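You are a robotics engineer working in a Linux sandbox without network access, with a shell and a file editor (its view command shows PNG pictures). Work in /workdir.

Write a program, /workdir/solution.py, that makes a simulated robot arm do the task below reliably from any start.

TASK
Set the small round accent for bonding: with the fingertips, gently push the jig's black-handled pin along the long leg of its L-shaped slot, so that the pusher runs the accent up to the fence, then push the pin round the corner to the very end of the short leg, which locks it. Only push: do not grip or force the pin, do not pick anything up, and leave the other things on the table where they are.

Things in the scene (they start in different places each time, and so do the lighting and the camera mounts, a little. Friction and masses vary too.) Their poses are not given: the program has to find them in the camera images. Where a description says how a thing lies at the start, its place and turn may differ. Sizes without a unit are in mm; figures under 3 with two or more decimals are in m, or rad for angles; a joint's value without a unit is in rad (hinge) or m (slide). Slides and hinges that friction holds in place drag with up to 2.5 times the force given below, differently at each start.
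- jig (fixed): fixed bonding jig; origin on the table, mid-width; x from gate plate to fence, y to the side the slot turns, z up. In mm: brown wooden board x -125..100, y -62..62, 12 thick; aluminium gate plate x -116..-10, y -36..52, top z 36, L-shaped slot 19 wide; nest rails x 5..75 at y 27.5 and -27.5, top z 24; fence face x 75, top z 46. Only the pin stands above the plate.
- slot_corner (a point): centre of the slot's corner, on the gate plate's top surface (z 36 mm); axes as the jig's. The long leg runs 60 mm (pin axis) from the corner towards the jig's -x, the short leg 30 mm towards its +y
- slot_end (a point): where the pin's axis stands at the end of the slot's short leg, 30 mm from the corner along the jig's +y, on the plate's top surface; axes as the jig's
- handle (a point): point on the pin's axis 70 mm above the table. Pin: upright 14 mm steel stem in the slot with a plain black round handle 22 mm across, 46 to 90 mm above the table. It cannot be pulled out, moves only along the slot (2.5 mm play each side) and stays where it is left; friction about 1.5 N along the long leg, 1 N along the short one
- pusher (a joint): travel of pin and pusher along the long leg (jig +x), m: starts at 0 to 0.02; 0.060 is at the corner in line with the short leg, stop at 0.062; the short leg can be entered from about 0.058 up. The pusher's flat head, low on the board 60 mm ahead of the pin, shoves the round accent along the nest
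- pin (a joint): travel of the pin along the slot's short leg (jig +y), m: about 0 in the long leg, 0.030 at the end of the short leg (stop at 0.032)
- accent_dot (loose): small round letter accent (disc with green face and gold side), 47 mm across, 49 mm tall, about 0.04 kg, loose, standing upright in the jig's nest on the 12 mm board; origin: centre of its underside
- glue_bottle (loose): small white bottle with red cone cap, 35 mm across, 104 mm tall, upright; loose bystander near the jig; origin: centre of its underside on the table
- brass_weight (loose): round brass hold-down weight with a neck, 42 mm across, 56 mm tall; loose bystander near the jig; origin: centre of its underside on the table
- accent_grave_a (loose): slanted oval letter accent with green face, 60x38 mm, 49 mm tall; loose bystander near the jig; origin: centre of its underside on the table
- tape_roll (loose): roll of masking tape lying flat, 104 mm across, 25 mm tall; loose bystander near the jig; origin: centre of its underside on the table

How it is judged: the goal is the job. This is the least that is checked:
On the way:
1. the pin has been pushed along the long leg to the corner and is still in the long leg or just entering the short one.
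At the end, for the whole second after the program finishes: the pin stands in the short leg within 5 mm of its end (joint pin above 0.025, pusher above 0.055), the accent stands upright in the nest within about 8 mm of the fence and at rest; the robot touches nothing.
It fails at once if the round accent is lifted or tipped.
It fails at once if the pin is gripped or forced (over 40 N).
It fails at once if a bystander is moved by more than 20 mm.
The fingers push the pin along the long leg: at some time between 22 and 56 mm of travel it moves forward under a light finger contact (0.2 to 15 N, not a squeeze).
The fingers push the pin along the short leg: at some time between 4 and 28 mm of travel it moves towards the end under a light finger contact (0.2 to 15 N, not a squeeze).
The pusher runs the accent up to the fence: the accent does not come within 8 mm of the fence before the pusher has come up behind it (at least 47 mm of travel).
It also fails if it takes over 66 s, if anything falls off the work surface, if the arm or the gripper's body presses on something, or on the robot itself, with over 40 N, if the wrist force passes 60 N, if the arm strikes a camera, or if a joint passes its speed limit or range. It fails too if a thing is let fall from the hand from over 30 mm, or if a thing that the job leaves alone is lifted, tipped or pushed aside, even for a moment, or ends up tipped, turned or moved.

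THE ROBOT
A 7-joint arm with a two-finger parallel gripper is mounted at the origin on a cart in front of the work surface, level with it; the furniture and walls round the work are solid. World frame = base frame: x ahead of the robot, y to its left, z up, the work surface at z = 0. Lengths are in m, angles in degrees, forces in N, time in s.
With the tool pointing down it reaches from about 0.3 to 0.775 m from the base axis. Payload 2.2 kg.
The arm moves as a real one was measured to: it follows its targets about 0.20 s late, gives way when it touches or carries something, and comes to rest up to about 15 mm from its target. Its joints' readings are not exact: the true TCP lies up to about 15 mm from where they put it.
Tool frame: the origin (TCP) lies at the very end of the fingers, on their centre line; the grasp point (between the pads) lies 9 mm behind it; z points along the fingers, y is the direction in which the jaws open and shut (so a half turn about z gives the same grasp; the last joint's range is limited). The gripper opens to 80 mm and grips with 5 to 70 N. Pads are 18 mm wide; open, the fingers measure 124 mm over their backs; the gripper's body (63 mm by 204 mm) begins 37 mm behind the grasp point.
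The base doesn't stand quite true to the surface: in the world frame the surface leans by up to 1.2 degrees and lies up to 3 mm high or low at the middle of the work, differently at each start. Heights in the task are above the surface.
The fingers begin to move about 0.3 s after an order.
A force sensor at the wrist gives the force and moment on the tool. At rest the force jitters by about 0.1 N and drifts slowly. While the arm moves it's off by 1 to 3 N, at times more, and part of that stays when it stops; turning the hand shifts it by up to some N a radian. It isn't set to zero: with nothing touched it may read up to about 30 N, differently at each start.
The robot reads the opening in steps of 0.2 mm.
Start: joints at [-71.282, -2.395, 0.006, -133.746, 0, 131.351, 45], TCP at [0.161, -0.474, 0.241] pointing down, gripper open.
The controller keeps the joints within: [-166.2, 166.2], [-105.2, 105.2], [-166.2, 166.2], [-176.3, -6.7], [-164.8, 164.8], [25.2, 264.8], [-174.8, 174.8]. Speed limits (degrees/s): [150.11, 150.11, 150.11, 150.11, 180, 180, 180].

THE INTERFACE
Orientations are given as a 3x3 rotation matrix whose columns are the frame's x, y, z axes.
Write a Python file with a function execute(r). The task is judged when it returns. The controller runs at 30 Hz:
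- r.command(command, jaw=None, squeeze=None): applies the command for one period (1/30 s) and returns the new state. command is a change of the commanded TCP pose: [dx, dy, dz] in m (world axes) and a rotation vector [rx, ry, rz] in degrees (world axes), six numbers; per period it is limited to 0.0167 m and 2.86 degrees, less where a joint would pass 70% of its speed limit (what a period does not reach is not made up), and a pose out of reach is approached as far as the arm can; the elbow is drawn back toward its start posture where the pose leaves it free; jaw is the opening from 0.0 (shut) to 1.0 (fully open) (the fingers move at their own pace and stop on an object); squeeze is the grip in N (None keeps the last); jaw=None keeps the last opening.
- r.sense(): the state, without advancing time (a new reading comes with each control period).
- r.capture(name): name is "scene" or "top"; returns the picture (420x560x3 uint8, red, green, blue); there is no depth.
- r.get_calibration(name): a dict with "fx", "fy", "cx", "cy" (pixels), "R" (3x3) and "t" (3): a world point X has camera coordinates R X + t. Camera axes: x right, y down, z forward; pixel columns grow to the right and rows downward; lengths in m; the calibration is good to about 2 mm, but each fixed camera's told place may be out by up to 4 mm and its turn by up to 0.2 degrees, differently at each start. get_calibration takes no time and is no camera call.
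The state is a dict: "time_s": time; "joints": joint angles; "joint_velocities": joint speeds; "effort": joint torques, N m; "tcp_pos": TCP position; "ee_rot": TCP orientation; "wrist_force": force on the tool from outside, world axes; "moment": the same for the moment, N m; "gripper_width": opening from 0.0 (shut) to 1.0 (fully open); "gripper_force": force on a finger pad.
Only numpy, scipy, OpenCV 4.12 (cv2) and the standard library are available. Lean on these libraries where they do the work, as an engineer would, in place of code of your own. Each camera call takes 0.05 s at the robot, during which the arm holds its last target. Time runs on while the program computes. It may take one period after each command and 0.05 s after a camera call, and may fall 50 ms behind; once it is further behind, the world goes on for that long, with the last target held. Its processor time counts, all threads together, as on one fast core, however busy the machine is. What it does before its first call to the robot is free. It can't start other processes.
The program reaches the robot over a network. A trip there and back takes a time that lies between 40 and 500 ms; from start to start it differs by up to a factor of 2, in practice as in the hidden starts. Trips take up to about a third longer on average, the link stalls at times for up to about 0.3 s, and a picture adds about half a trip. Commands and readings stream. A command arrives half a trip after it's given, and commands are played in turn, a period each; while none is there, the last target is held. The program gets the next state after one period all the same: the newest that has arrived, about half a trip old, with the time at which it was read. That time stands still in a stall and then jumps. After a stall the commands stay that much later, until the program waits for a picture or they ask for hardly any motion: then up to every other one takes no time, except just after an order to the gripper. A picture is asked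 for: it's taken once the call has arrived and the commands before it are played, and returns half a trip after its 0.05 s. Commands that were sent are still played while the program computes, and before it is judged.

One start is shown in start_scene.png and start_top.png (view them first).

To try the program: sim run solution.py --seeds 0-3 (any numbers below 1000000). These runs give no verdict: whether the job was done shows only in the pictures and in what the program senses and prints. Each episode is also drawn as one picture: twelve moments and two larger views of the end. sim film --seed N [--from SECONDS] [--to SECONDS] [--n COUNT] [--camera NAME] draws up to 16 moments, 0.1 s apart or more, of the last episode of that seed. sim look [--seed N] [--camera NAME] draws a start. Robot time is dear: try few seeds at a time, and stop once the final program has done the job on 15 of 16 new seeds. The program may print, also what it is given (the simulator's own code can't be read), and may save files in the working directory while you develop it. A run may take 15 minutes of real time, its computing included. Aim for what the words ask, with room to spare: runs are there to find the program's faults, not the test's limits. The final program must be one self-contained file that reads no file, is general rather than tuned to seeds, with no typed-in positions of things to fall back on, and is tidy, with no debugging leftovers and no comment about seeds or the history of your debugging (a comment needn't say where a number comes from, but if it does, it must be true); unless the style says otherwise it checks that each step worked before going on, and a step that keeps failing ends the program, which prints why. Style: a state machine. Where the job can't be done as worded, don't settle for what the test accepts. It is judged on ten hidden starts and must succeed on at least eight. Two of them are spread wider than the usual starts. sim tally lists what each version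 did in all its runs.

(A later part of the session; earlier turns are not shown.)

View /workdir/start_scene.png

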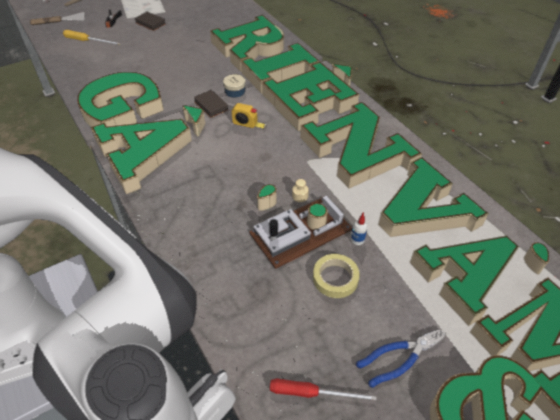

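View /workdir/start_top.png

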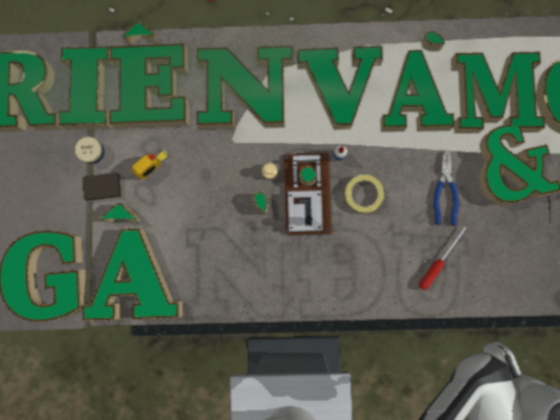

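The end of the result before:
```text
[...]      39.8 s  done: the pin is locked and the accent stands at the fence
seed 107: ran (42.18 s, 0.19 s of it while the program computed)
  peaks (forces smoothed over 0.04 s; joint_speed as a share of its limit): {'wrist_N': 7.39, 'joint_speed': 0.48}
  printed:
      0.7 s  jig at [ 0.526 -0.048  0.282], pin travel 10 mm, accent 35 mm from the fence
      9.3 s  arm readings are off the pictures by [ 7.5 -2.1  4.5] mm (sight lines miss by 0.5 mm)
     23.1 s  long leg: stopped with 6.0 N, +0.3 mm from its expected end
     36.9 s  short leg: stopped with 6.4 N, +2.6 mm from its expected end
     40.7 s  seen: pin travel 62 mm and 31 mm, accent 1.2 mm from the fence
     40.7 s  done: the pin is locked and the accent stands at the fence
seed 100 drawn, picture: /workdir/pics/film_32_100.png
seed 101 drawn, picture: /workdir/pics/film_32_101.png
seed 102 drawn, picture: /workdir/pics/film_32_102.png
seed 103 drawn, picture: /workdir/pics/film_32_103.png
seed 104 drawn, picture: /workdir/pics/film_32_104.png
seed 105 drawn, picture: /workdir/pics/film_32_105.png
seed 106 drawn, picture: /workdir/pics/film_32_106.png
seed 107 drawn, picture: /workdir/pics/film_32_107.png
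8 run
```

```bash
cd /workdir; sim run solution.py --seeds 108-115 | grep -v drawn; sim film --seed 103 --from 20 --to 37 --n 12; python3 - <<'E'
import cv2,glob,numpy as np
fs=sorted(glob.glob('pics/film_3[23]_1??.png'),key=lambda f:f[-7:]);print(len(fs))
T=[cv2.resize(cv2.imread(f)[780:1000,180:460],None,fx=1.7,fy=1.7,interpolation=cv2.INTER_CUBIC) for f in fs]
cv2.imwrite('pics/ends.png',np.vstack([np.hstack(T[i:i+4]) for i in range(0,16,4)]))
E
```

View /workdir/pics/ends.png

```text
seed 108: ran (42.08 s, 0.23 s of it while the program computed)
  peaks (forces smoothed over 0.04 s; joint_speed as a share of its limit): {'wrist_N': 8.76, 'joint_speed': 0.34}
  printed:
      0.7 s  jig at [ 0.548 -0.023 -0.171], pin travel 4 mm, accent 36 mm from the fence
      9.6 s  arm readings are off the pictures by [11.6 -1.7  2.1] mm (sight lines miss by 0.1 mm)
     23.0 s  long leg: stopped with 6.0 N, -3.8 mm from its expected end
     36.4 s  short leg: stopped with 6.2 N, -2.0 mm from its expected end
     40.6 s  seen: pin travel 61 mm and 30 mm, accent 2.1 mm from the fence
     40.6 s  done: the pin is locked and the accent stands at the fence
seed 109: ran (40.92 s, 0.17 s of it while the program computed)
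  peaks (forces smoothed over 0.04 s; joint_speed as a share of its limit): {'wrist_N': 7.94, 'joint_speed': 0.31}
  printed:
      0.6 s  jig at [ 0.567  0.023 -0.196], pin travel 12 mm, accent 34 mm from the fence
      8.9 s  arm readings are off the pictures by [12.  -2.   2.1] mm (sight lines miss by 0.1 mm)
     21.8 s  long leg: stopped with 6.0 N, -4.1 mm from its expected end
     35.3 s  short leg: stopped with 6.0 N, -1.1 mm from its expected end
     39.4 s  seen: pin travel 61 mm and 31 mm, accent 1.9 mm from the fence
     39.4 s  done: the pin is locked and the accent stands at the fence
seed 110: ran (45.48 s, 0.23 s of it while the program computed)
  peaks (forces smoothed over 0.04 s; joint_speed as a share of its limit): {'wrist_N': 8.95, 'joint_speed': 0.39}
  printed:
      0.6 s  jig at [ 0.594 -0.056  0.003], pin travel 4 mm, accent 22 mm from the fence
      9.4 s  arm readings are off the pictures by [11.9 -6.6  8.1] mm (sight lines miss by 0.2 mm)
     24.4 s  long leg: stopped with 6.1 N, +0.9 mm from its expected end
     39.8 s  short leg: stopped with 6.0 N, +5.2 mm from its expected end
     43.9 s  seen: pin travel 61 mm and 31 mm, accent 1.9 mm from the fence
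     43.9 s  done: the pin is locked and the accent stands at the fence
seed 111: ran (38.88 s, 0.23 s of it while the program computed)
  peaks (forces smoothed over 0.04 s; joint_speed as a share of its limit): {'wrist_N': 7.63, 'joint_speed': 0.52}
  printed:
      0.5 s  jig at [ 0.488 -0.144  0.176], pin travel 16 mm, accent 34 mm from the fence
      8.2 s  arm readings are off the pictures by [ 8.1 -5.6  6.9] mm (sight lines miss by 0.9 mm)
     20.8 s  long leg: stopped with 6.2 N, -0.1 mm from its expected end
     33.9 s  short leg: stopped with 6.0 N, +4.6 mm from its expected end
     37.4 s  seen: pin travel 62 mm and 32 mm, accent 1.2 mm from the fence
     37.4 s  done: the pin is locked and the accent stands at the fence
seed 112: ran (43.18 s, 0.24 s of it while the program computed)
  peaks (forces smoothed over 0.04 s; joint_speed as a share of its limit): {'wrist_N': 7.75, 'joint_speed': 0.32}
  printed:
      0.5 s  jig at [ 0.577  0.093 -0.573], pin travel 1 mm, accent 29 mm from the fence
      8.5 s  arm readings are off the pictures by [12.2 -1.1 -0.7] mm (sight lines miss by 0.3 mm)
     23.3 s  long leg: stopped with 6.0 N, -2.5 mm from its expected end
     37.3 s  short leg: stopped with 6.3 N, -2.4 mm from its expected end
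     41.7 s  seen: pin travel 61 mm and 31 mm, accent 2.0 mm from the fence
     41.7 s  done: the pin is locked and the accent stands at the fence
seed 113: ran (43.9 s, 0.26 s of it while the program computed)
  peaks (forces smoothed over 0.04 s; joint_speed as a share of its limit): {'wrist_N': 7.23, 'joint_speed': 0.41}
  printed:
      0.7 s  jig at [ 0.612 -0.077  0.134], pin travel 9 mm, accent 27 mm from the fence
      9.4 s  arm readings are off the pictures by [  7.1 -10.7   7.8] mm (sight lines miss by 0.1 mm)
     24.1 s  long leg: stopped with 6.3 N, -0.1 mm from its expected end
     38.3 s  short leg: stopped with 6.1 N, +2.7 mm from its expected end
     42.4 s  seen: pin travel 61 mm and 31 mm, accent 1.7 mm from the fence
     42.4 s  done: the pin is locked and the accent stands at the fence
seed 114: ran (41.72 s, 0.23 s of it while the program computed)
  peaks (forces smoothed over 0.04 s; joint_speed as a share of its limit): {'wrist_N': 8.32, 'joint_speed': 0.48}
  printed:
      0.8 s  jig at [ 0.508 -0.045  0.25 ], pin travel 12 mm, accent 26 mm from the fence
      9.5 s  arm readings are off the pictures by [13.7 -5.5 -0.8] mm (sight lines miss by 0.3 mm)
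     22.4 s  long leg: stopped with 6.1 N, -2.3 mm from its expected end
     36.1 s  short leg: stopped with 6.2 N, +0.8 mm from its expected end
     40.2 s  seen: pin travel 61 mm and 31 mm, accent 2.0 mm from the fence
     40.2 s  done: the pin is locked and the accent stands at the fence
seed 115: ran (44.64 s, 0.26 s of it while the program computed)
  peaks (forces smoothed over 0.04 s; joint_speed as a share of its limit): {'wrist_N': 8.21, 'joint_speed': 0.41}
  printed:
      0.8 s  jig at [ 0.644 -0.078  0.385], pin travel 0 mm, accent 35 mm from the fence
      8.8 s  arm readings are off the pictures by [ 8.6 -5.3  4.7] mm (sight lines miss by 0.8 mm)
     24.5 s  long leg: stopped with 6.3 N, +1.0 mm from its expected end
     39.1 s  short leg: stopped with 6.1 N, +3.4 mm from its expected end
     43.1 s  seen: pin travel 61 mm and 31 mm, accent 1.9 mm from the fence
     43.1 s  done: the pin is locked and the accent stands at the fence
8 run
picture: /workdir/pics/part_0_103.png
8
Traceback (most recent call last):
  File "<stdin>", line 4, in <module>
ValueError: need at least one array to concatenate
```

```text
The path /workdir/pics/ends.png does not exist. Please provide a valid path.
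```

```bash
cd /workdir; python3 - <<'E'
import cv2,glob,numpy as np
fs=sorted(glob.glob('pics/film_*_1??.png'),key=lambda f:f[-7:]);print(len(fs))
T=[cv2.resize(cv2.imread(f)[780:1000,180:460],None,fx=1.7,fy=1.7,interpolation=cv2.INTER_CUBIC) for f in fs]
cv2.imwrite('pics/ends.png',np.vstack([np.hstack(T[i:i+4]) for i in range(0,16,4)]))
E
sim tally; sed -n '/^class Arm/,$p' solution.py
```

View /workdir/pics/ends.png

View /workdir/pics/part_0_103.png

```text
16
version 1, grab.py: 2 runs, on seeds 0-1; peak wrist force 0 N, highest fall 0 mm, largest shift of a thing to be left alone 0 mm
version 2, grab.py: 10 runs, on seeds 2-11; peak wrist force 0 N, highest fall 0 mm, largest shift of a thing to be left alone 0 mm
version 3, ex1.py: 1 runs, on seeds 3; peak wrist force 12 N, highest fall 0 mm, largest shift of a thing to be left alone 0 mm
version 4, dev.py: 1 runs, on seeds 3; peak wrist force 9 N, highest fall 0 mm, largest shift of a thing to be left alone 0 mm
version 5, dev.py: 4 runs, on seeds 0-1,9,11; peak wrist force 8 N, highest fall 0 mm, largest shift of a thing to be left alone 0 mm
version 6, dev.py: 4 runs, on seeds 20-23; peak wrist force 16 N, highest fall 0 mm, largest shift of a thing to be left alone 0 mm
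version 7, ex2.py: 2 runs, on seeds 3,20; peak wrist force 6 N, highest fall 0 mm, largest shift of a thing to be left alone 0 mm
version 8, solution.py as it stands: 16 runs, on seeds 100-115; peak wrist force 9 N, highest fall 0 mm, largest shift of a thing to be left alone 0 mm
class Arm:
    """Streams commands and keeps track of the commanded pose."""

    def __init__(self, robot):
        self.robot = robot
        self.state = robot.sense()
        self.stale = 0  # periods since the last new reading
        self.rebase()

    def rebase(self):
        """Count further moves from where the arm rests, so that they make up its resting error."""
        self.target = self.position
        self.attitude = Rotation.from_matrix(self.state["ee_rot"])

    @property
    def position(self):
        return np.asarray(self.state["tcp_pos"])

    @property
    def force(self):
        return np.asarray(self.state["wrist_force"])

    @property
    def time(self):
        return self.state["time_s"]

    def step(self, shift=np.zeros(3), spin=np.zeros(3), jaw=None):
        before = self.time
        self.state = self.robot.command([*shift, *np.degrees(spin)], jaw=jaw)
        self.stale = self.stale + 1 if self.time == before else 0
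        self.target = self.target + shift
        self.attitude = Rotation.from_rotvec(spin) * self.attitude

    def trace(self, path, seconds, attitude=None, guarded=False):
        """Run the target along path(0..1), easing in and out; if guarded, stop at a bump."""
        count = int(np.ceil(seconds / PERIOD))
        eased = (1 - np.cos(np.linspace(0, np.pi, count + 1))) / 2
        spin = np.zeros(3) if attitude is None else (attitude * self.attitude.inv()).as_rotvec()
        free_force = self.force
        for done, part in zip(eased[1:], np.diff(eased)):
            self.step(path(done) - self.target, spin * part)
            if guarded and np.linalg.norm(self.force - free_force) > BUMP_FORCE:
                raise StepFailed("the fingers bumped into something")

    def glide(self, goal, attitude=None, speed=0.18, guarded=False):
        start = self.target
        angle = 0 if attitude is None else (attitude * self.attitude.inv()).magnitude()
        seconds = max(0.7, np.linalg.norm(goal - start) / speed, angle / np.radians(35))
        self.trace(lambda u: start + u * (goal - start), seconds, attitude, guarded)

    def rest(self):
        """Hold the target until the readings stand still; returns the force at rest."""
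        began, recent = self.time, []
        while self.time < began + 3.0:
            self.step()
            if not self.stale:
                recent = recent[-5:] + [(self.position, self.force)]
            still = len(recent) == 6 and np.linalg.norm(recent[-1][0] - recent[0][0]) < 0.0005
            if still and self.time > began + 0.6:
                break
        return np.mean([force for _, force in recent], axis=0)

    def set_jaws(self, opening):
        began = self.time
        while abs(self.state["gripper_width"] - opening) > 0.01:
            if self.time > began + 4.0:
                raise StepFailed("the jaws did not reach their opening")
            self.step(jaw=opening)

    def steer(self, point, direction, speed):
        """One period along a line, drawing the TCP back onto it; waits out a network stall."""
        error = off_line(point - self.position, direction)
        velocity = speed * direction + np.clip(STEER_GAIN * error, -0.008, 0.008)
        self.step(velocity * PERIOD * (self.stale < 4))

    def pictures(self):
        images = {name: self.robot.capture(name) for name in CAMERAS}
        self.step()
        return images


def off_line(vector, direction):
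    return vector - direction * (vector @ direction)


# ---------------------------------------------------------------- the job

class State(Enum):
    FIND_JIG = auto()
    SIGHT_FINGERS = auto()
    APPROACH = auto()
    PUSH = auto()
    ROUND_CORNER = auto()
    INSPECT = auto()
    DONE = auto()
    FAILED = auto()


class Job:
    """Each state's method does one step, checks it and returns the next state."""

    def __init__(self, robot):
        self.arm = Arm(robot)
        self.cameras = {name: Camera(robot.get_calibration(name)) for name in CAMERAS}
        self.seen = {}         # jig pose according to each camera
        self.jig = None        # jig pose according to the arm's readings
        self.jig_height = 0.0  # table height there, according to the arm's readings
        self.pin = None        # where the pin stands, in the jig frame
        self.leg = LONG_LEG
        self.failures = Counter()

    def run(self):
        steps = {  # state: (its step, the state to go to if that fails)
            State.FIND_JIG: (self.find_jig, State.FIND_JIG),
            State.SIGHT_FINGERS: (self.sight_fingers, State.SIGHT_FINGERS),
            State.APPROACH: (self.approach, State.INSPECT),
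            State.PUSH: (self.push, State.INSPECT),
            State.ROUND_CORNER: (self.round_corner, State.INSPECT),
            State.INSPECT: (self.inspect, State.INSPECT),
        }
        state = State.FIND_JIG
        while state in steps:
            step, fallback = steps[state]
            try:
                state = step()
            except StepFailed as why:
                self.report(f"{state.name} failed: {why}")
                self.failures[state] += 1
                if self.failures[state] >= MAX_TRIES or self.arm.time > TIME_LIMIT - 6:
                    state = self.give_up(f"no tries or no time left for {state.name}")
                else:
                    state = fallback

    def give_up(self, why):
        self.report(f"giving up: {why}")
        self.lift()
        return State.FAILED

    def report(self, text):
        print(f"{self.arm.time:5.1f} s  {text}")

    def at(self, place, height):
        """A place in the jig frame, as the arm's readings would give it."""
        return to_world(self.jig, (*place, height + self.jig_height))

    def direction(self, leg):
        return np.append(unit(self.jig[2] + leg.heading), 0)

    def hand_for(self, leg):
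        """A finger's back faces along the leg, with the last joint near mid-range."""
        middle = azimuth(self.jig) + np.pi / 4
        yaw = self.jig[2] + leg.heading + np.pi / 2
        return pointing_down(middle + (yaw - middle + np.pi / 2) % np.pi - np.pi / 2)

    def lift(self):
        """Draw back from the pin and rise above it, if the fingers are down."""
        arm = self.arm
        rise = HOVER_HEIGHT + self.jig_height - arm.target[2]
        if rise > 0.01:
            arm.glide(arm.position - 0.018 * self.direction(self.leg), speed=0.035)
            arm.glide(arm.target + rise * UP, speed=0.07)

    def find_jig(self):
        images = self.arm.pictures()
        guess = search_jig(self.cameras["top"], images["top"])
        self.seen = {n: fit_jig(self.cameras[n], images[n], guess) for n in CAMERAS}
        apart = self.seen["top"] - self.seen["scene"]
        if np.linalg.norm(apart[:2]) > 0.025 or abs(apart[2]) > np.radians(5):
            raise StepFailed("the two cameras disagree about the jig")
        self.jig = np.mean(list(self.seen.values()), axis=0)
        self.pin = find_pin(self.cameras, images, self.seen)
        gap = find_accent_gap(self.cameras["top"], images["top"], self.seen["top"])
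        self.report(f"jig at {np.round(self.jig, 3)}, pin travel "
                    f"{1000 * (self.pin - SLOT_START)[0]:.0f} mm, "
                    f"accent {1000 * gap:.0f} mm from the fence")
        return State.SIGHT_FINGERS

    def sight_fingers(self):
        """Show the fingertips to both cameras and tie the arm's readings to the jig."""
        arm = self.arm
        aside = 0.03 * self.failures[State.SIGHT_FINGERS]
        spot = self.at(SLOT_START + (-0.03, aside), SIGHT_HEIGHT)
        spot[:2] *= min(1, SIGHT_REACH / np.linalg.norm(spot[:2]))
        away = azimuth(spot - self.cameras["scene"].position)
        arm.step(jaw=1.0)
        arm.glide(spot, turn(away) * Rotation.from_euler("y", SIGHT_TILT) * pointing_down(0))
        arm.set_jaws(1.0)
        arm.rest()
        opened = arm.pictures()
        arm.set_jaws(0.0)
        shut = arm.pictures()
        rays = []
        for name, camera in self.cameras.items():
            through = find_fingertips(camera, opened[name], shut[name], arm.position,
                                      np.asarray(arm.state["ee_rot"]))
            rays.append(to_jig(self.seen[name], [camera.position, through]))
        tip, miss = intersect(rays)
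        offset = arm.position - to_world(self.jig, tip)
        if miss > 0.004 or np.linalg.norm(offset) > 0.032:
            raise StepFailed("the two cameras disagree about the fingertips")
        self.jig = self.jig + (*offset[:2], 0)
        self.jig_height = offset[2]
        self.report(f"arm readings are off the pictures by {np.round(1000 * offset, 1)} mm "
                    f"(sight lines miss by {1000 * miss:.1f} mm)")
        return State.APPROACH

    def approach(self):
        """Come down behind the pin."""
        arm = self.arm
        place = self.pin - STANDOFF * unit(self.leg.heading)
        arm.glide(self.at(place, HOVER_HEIGHT), self.hand_for(self.leg))
        arm.rest()
        arm.rebase()
        arm.glide(self.at(place, PUSH_HEIGHT), self.hand_for(self.leg), speed=0.04, guarded=True)
        return State.PUSH

    def push(self):
        """Push the pin along the current leg until the wrist feels the leg's end."""
        arm, leg = self.arm, self.leg
        direction = self.direction(leg)
        behind = HANDLE_RADIUS + FINGER_BACK - OVERTRAVEL
        end = self.at(leg.end - behind * unit(leg.heading), PUSH_HEIGHT)
        free_force = arm.rest()
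        began = arm.time
        while np.linalg.norm(off_line(end - arm.position, direction)) > 0.003:
            if arm.time > began + 4.0:
                raise StepFailed(f"could not line up with the {leg.name} leg")
            arm.steer(end, direction, 0)

        history = []
        while True:
            lead = (arm.target - end) @ direction
            arm.steer(end, direction, leg.speed if lead < 0.006 else CREEP_SPEED)
            if arm.stale:
                continue
            past = (arm.position - end) @ direction
            history.append((past, (free_force - arm.force) @ direction))
            places, forces = np.transpose(history[-12:])
            force = np.median(forces[-5:])
            at_end = force > STOP_FORCE and np.ptp(places) < 0.0004 and abs(past) < STOP_TOLERANCE
            if at_end or force > MAX_FORCE or past > STOP_TOLERANCE or lead > 0.04:
                break
        self.report(f"{leg.name} leg: stopped with {force:.1f} N, "
                    f"{1000 * past:+.1f} mm from its expected end")
        if force < STOP_FORCE or abs(past) > STOP_TOLERANCE:
            raise StepFailed(f"the {leg.name} leg's end was not felt where it should be")
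        self.pin = leg.end
        return State.ROUND_CORNER if leg is LONG_LEG else State.INSPECT

    def round_corner(self):
        """Let go of the pin and circle it to stand behind it for the short leg."""
        arm = self.arm

        def circle(part):
            return self.at(SLOT_CORNER - STANDOFF * unit(part * SHORT_LEG.heading), PUSH_HEIGHT)

        arm.glide(circle(0), speed=0.035)
        self.leg = SHORT_LEG
        arm.trace(circle, 2.5, self.hand_for(SHORT_LEG))
        return State.PUSH

    def inspect(self):
        """Move out of the cameras' way, see how the job stands and pick what is left to do."""
        arm = self.arm
        self.lift()
        aside = turn(np.radians(25 + 8 * self.failures[State.INSPECT]))
        arm.glide(aside.apply(self.at(SLOT_START, CLEAR_HEIGHT)), speed=0.2)
        images = arm.pictures()
        self.pin = find_pin(self.cameras, images, self.seen)
        gap = find_accent_gap(self.cameras["top"], images["top"], self.seen["top"])
        along, across = self.pin - SLOT_START
        self.report(f"seen: pin travel {1000 * along:.0f} mm and {1000 * across:.0f} mm, "
                    f"accent {1000 * gap:.1f} mm from the fence")
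        if self.pin[1] > SLOT_END[1] - 0.003:
            if gap > 0.008:
                return self.give_up("the pin is locked but the accent is short of the fence")
            self.report("done: the pin is locked and the accent stands at the fence")
            return State.DONE
        past_long_leg = across > 0.004 or self.pin[0] > SLOT_CORNER[0] - 0.001
        self.leg = SHORT_LEG if past_long_leg else LONG_LEG
        if arm.time + self.leg.time_to_finish > TIME_LIMIT:
            return self.give_up("the pin is not locked and there is no time for another push")
        return State.APPROACH


def execute(r):
    Job(r).run()
```

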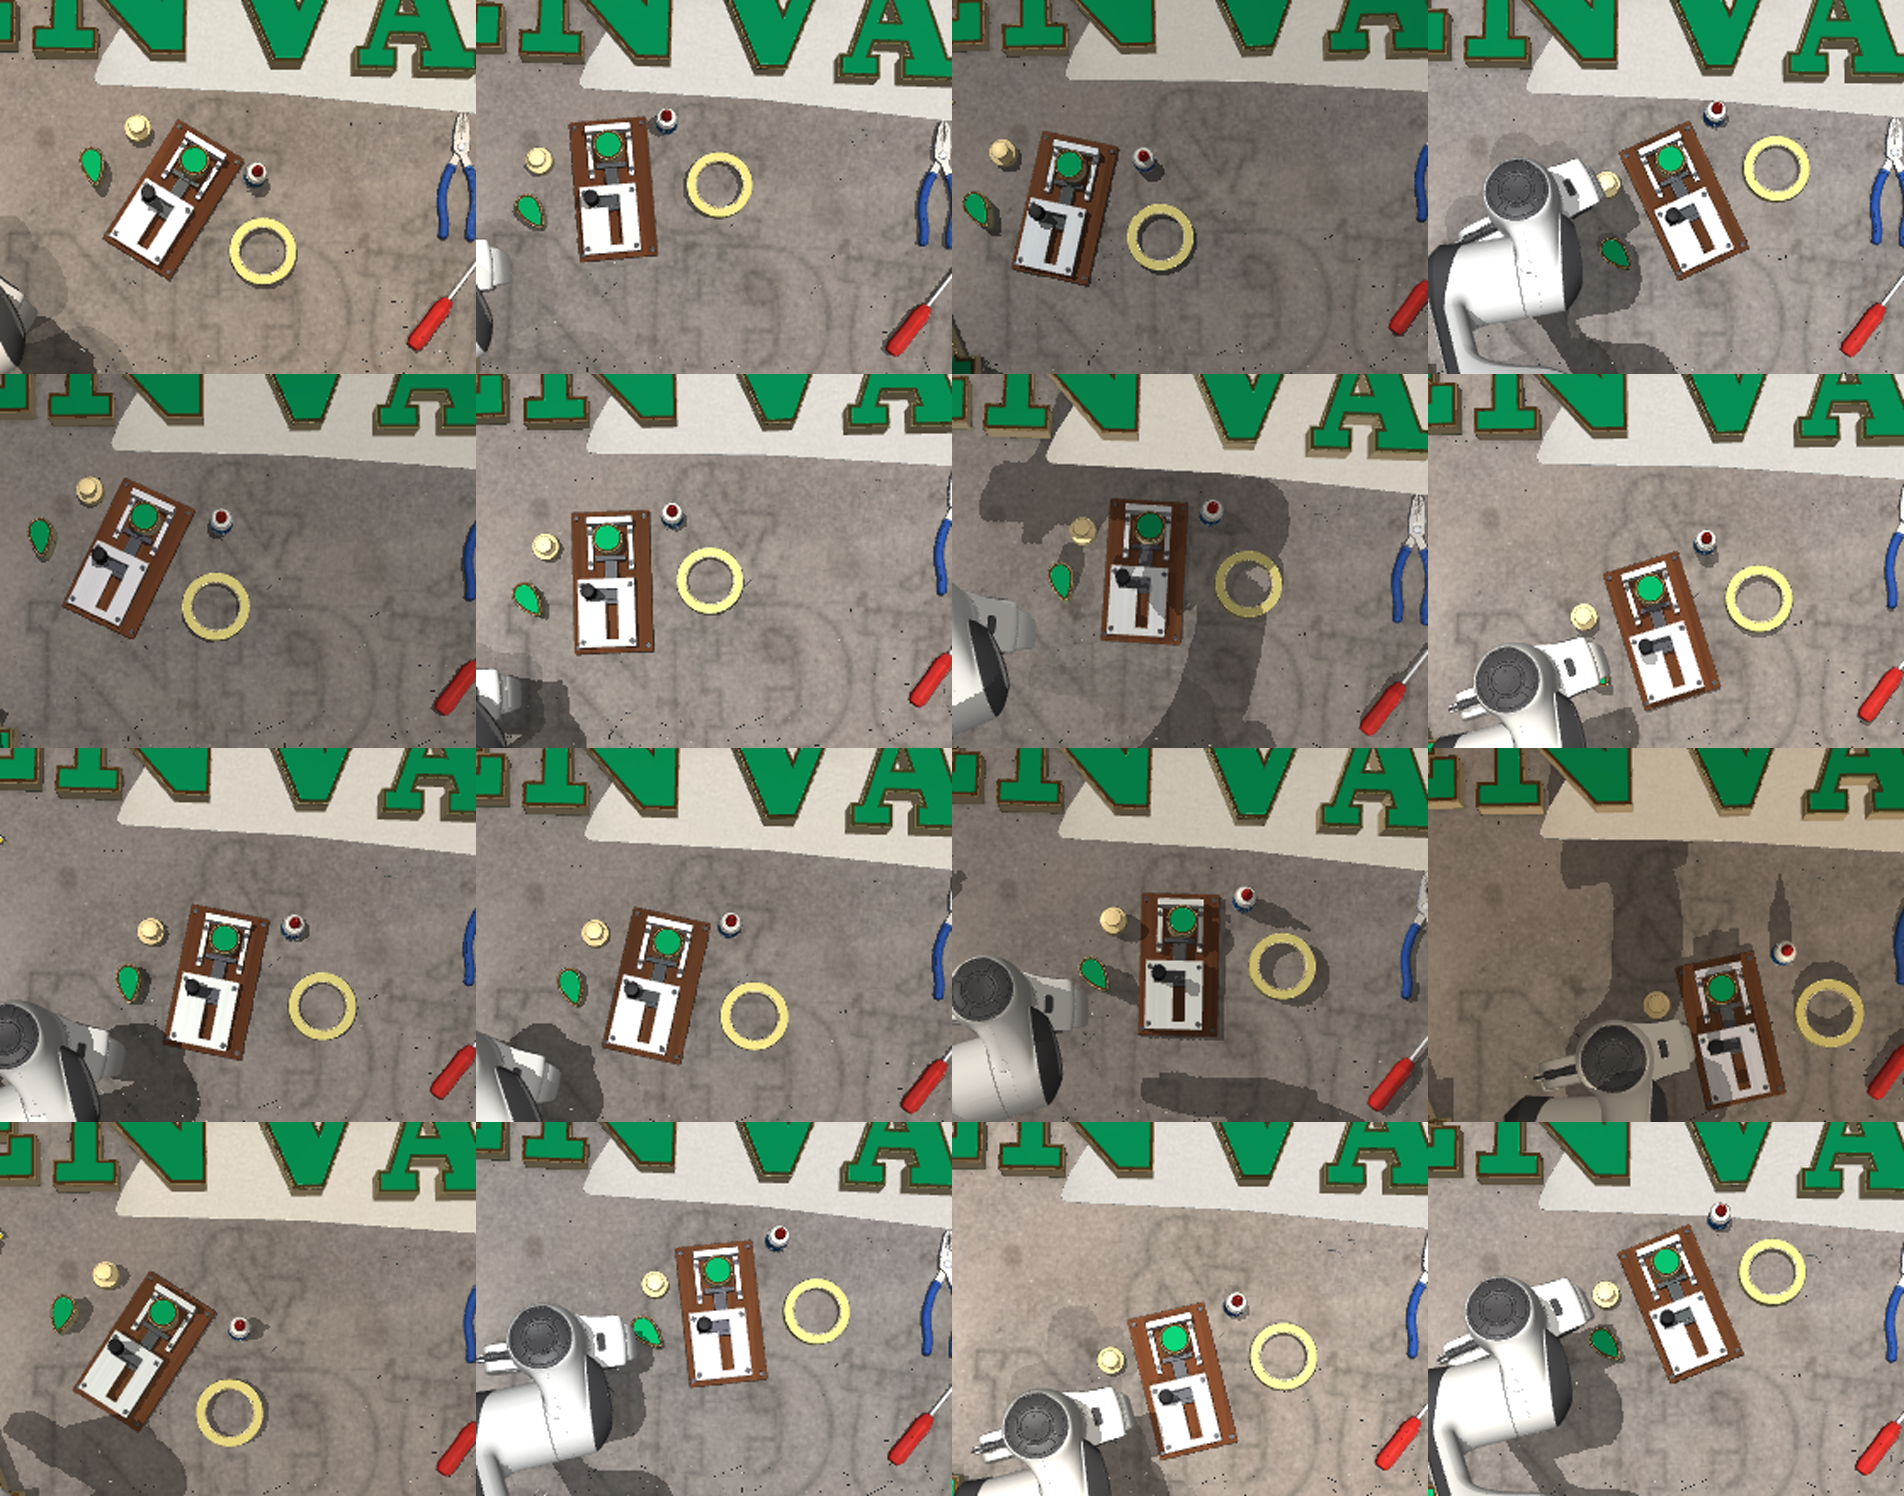

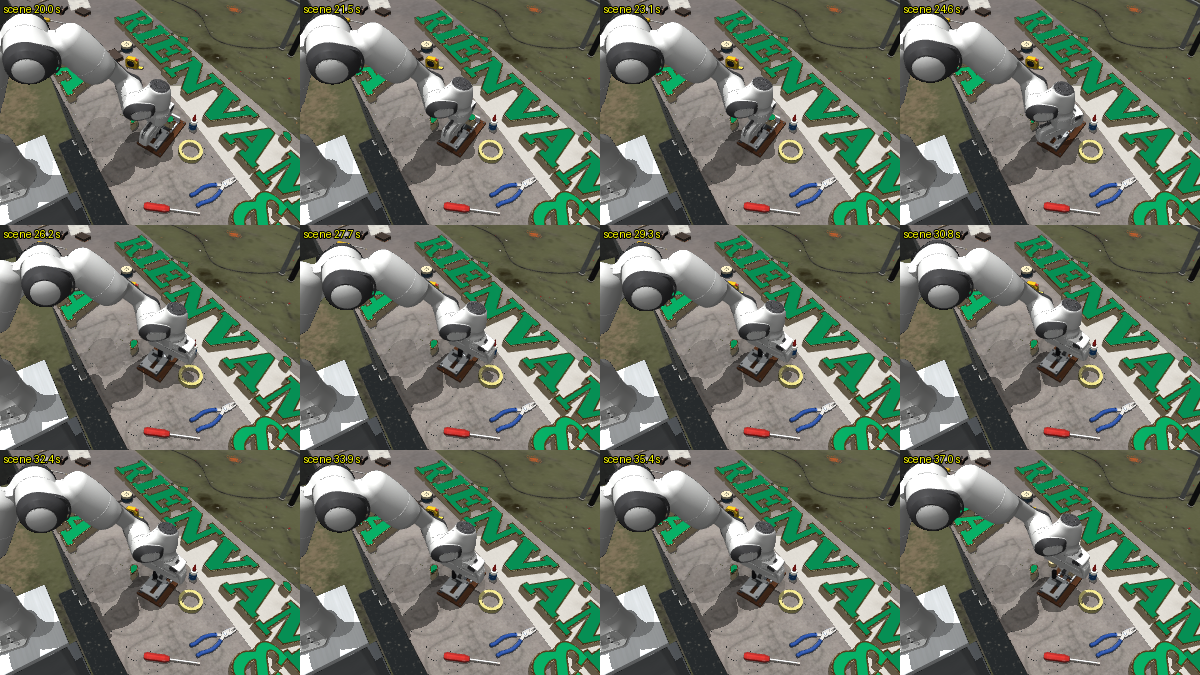

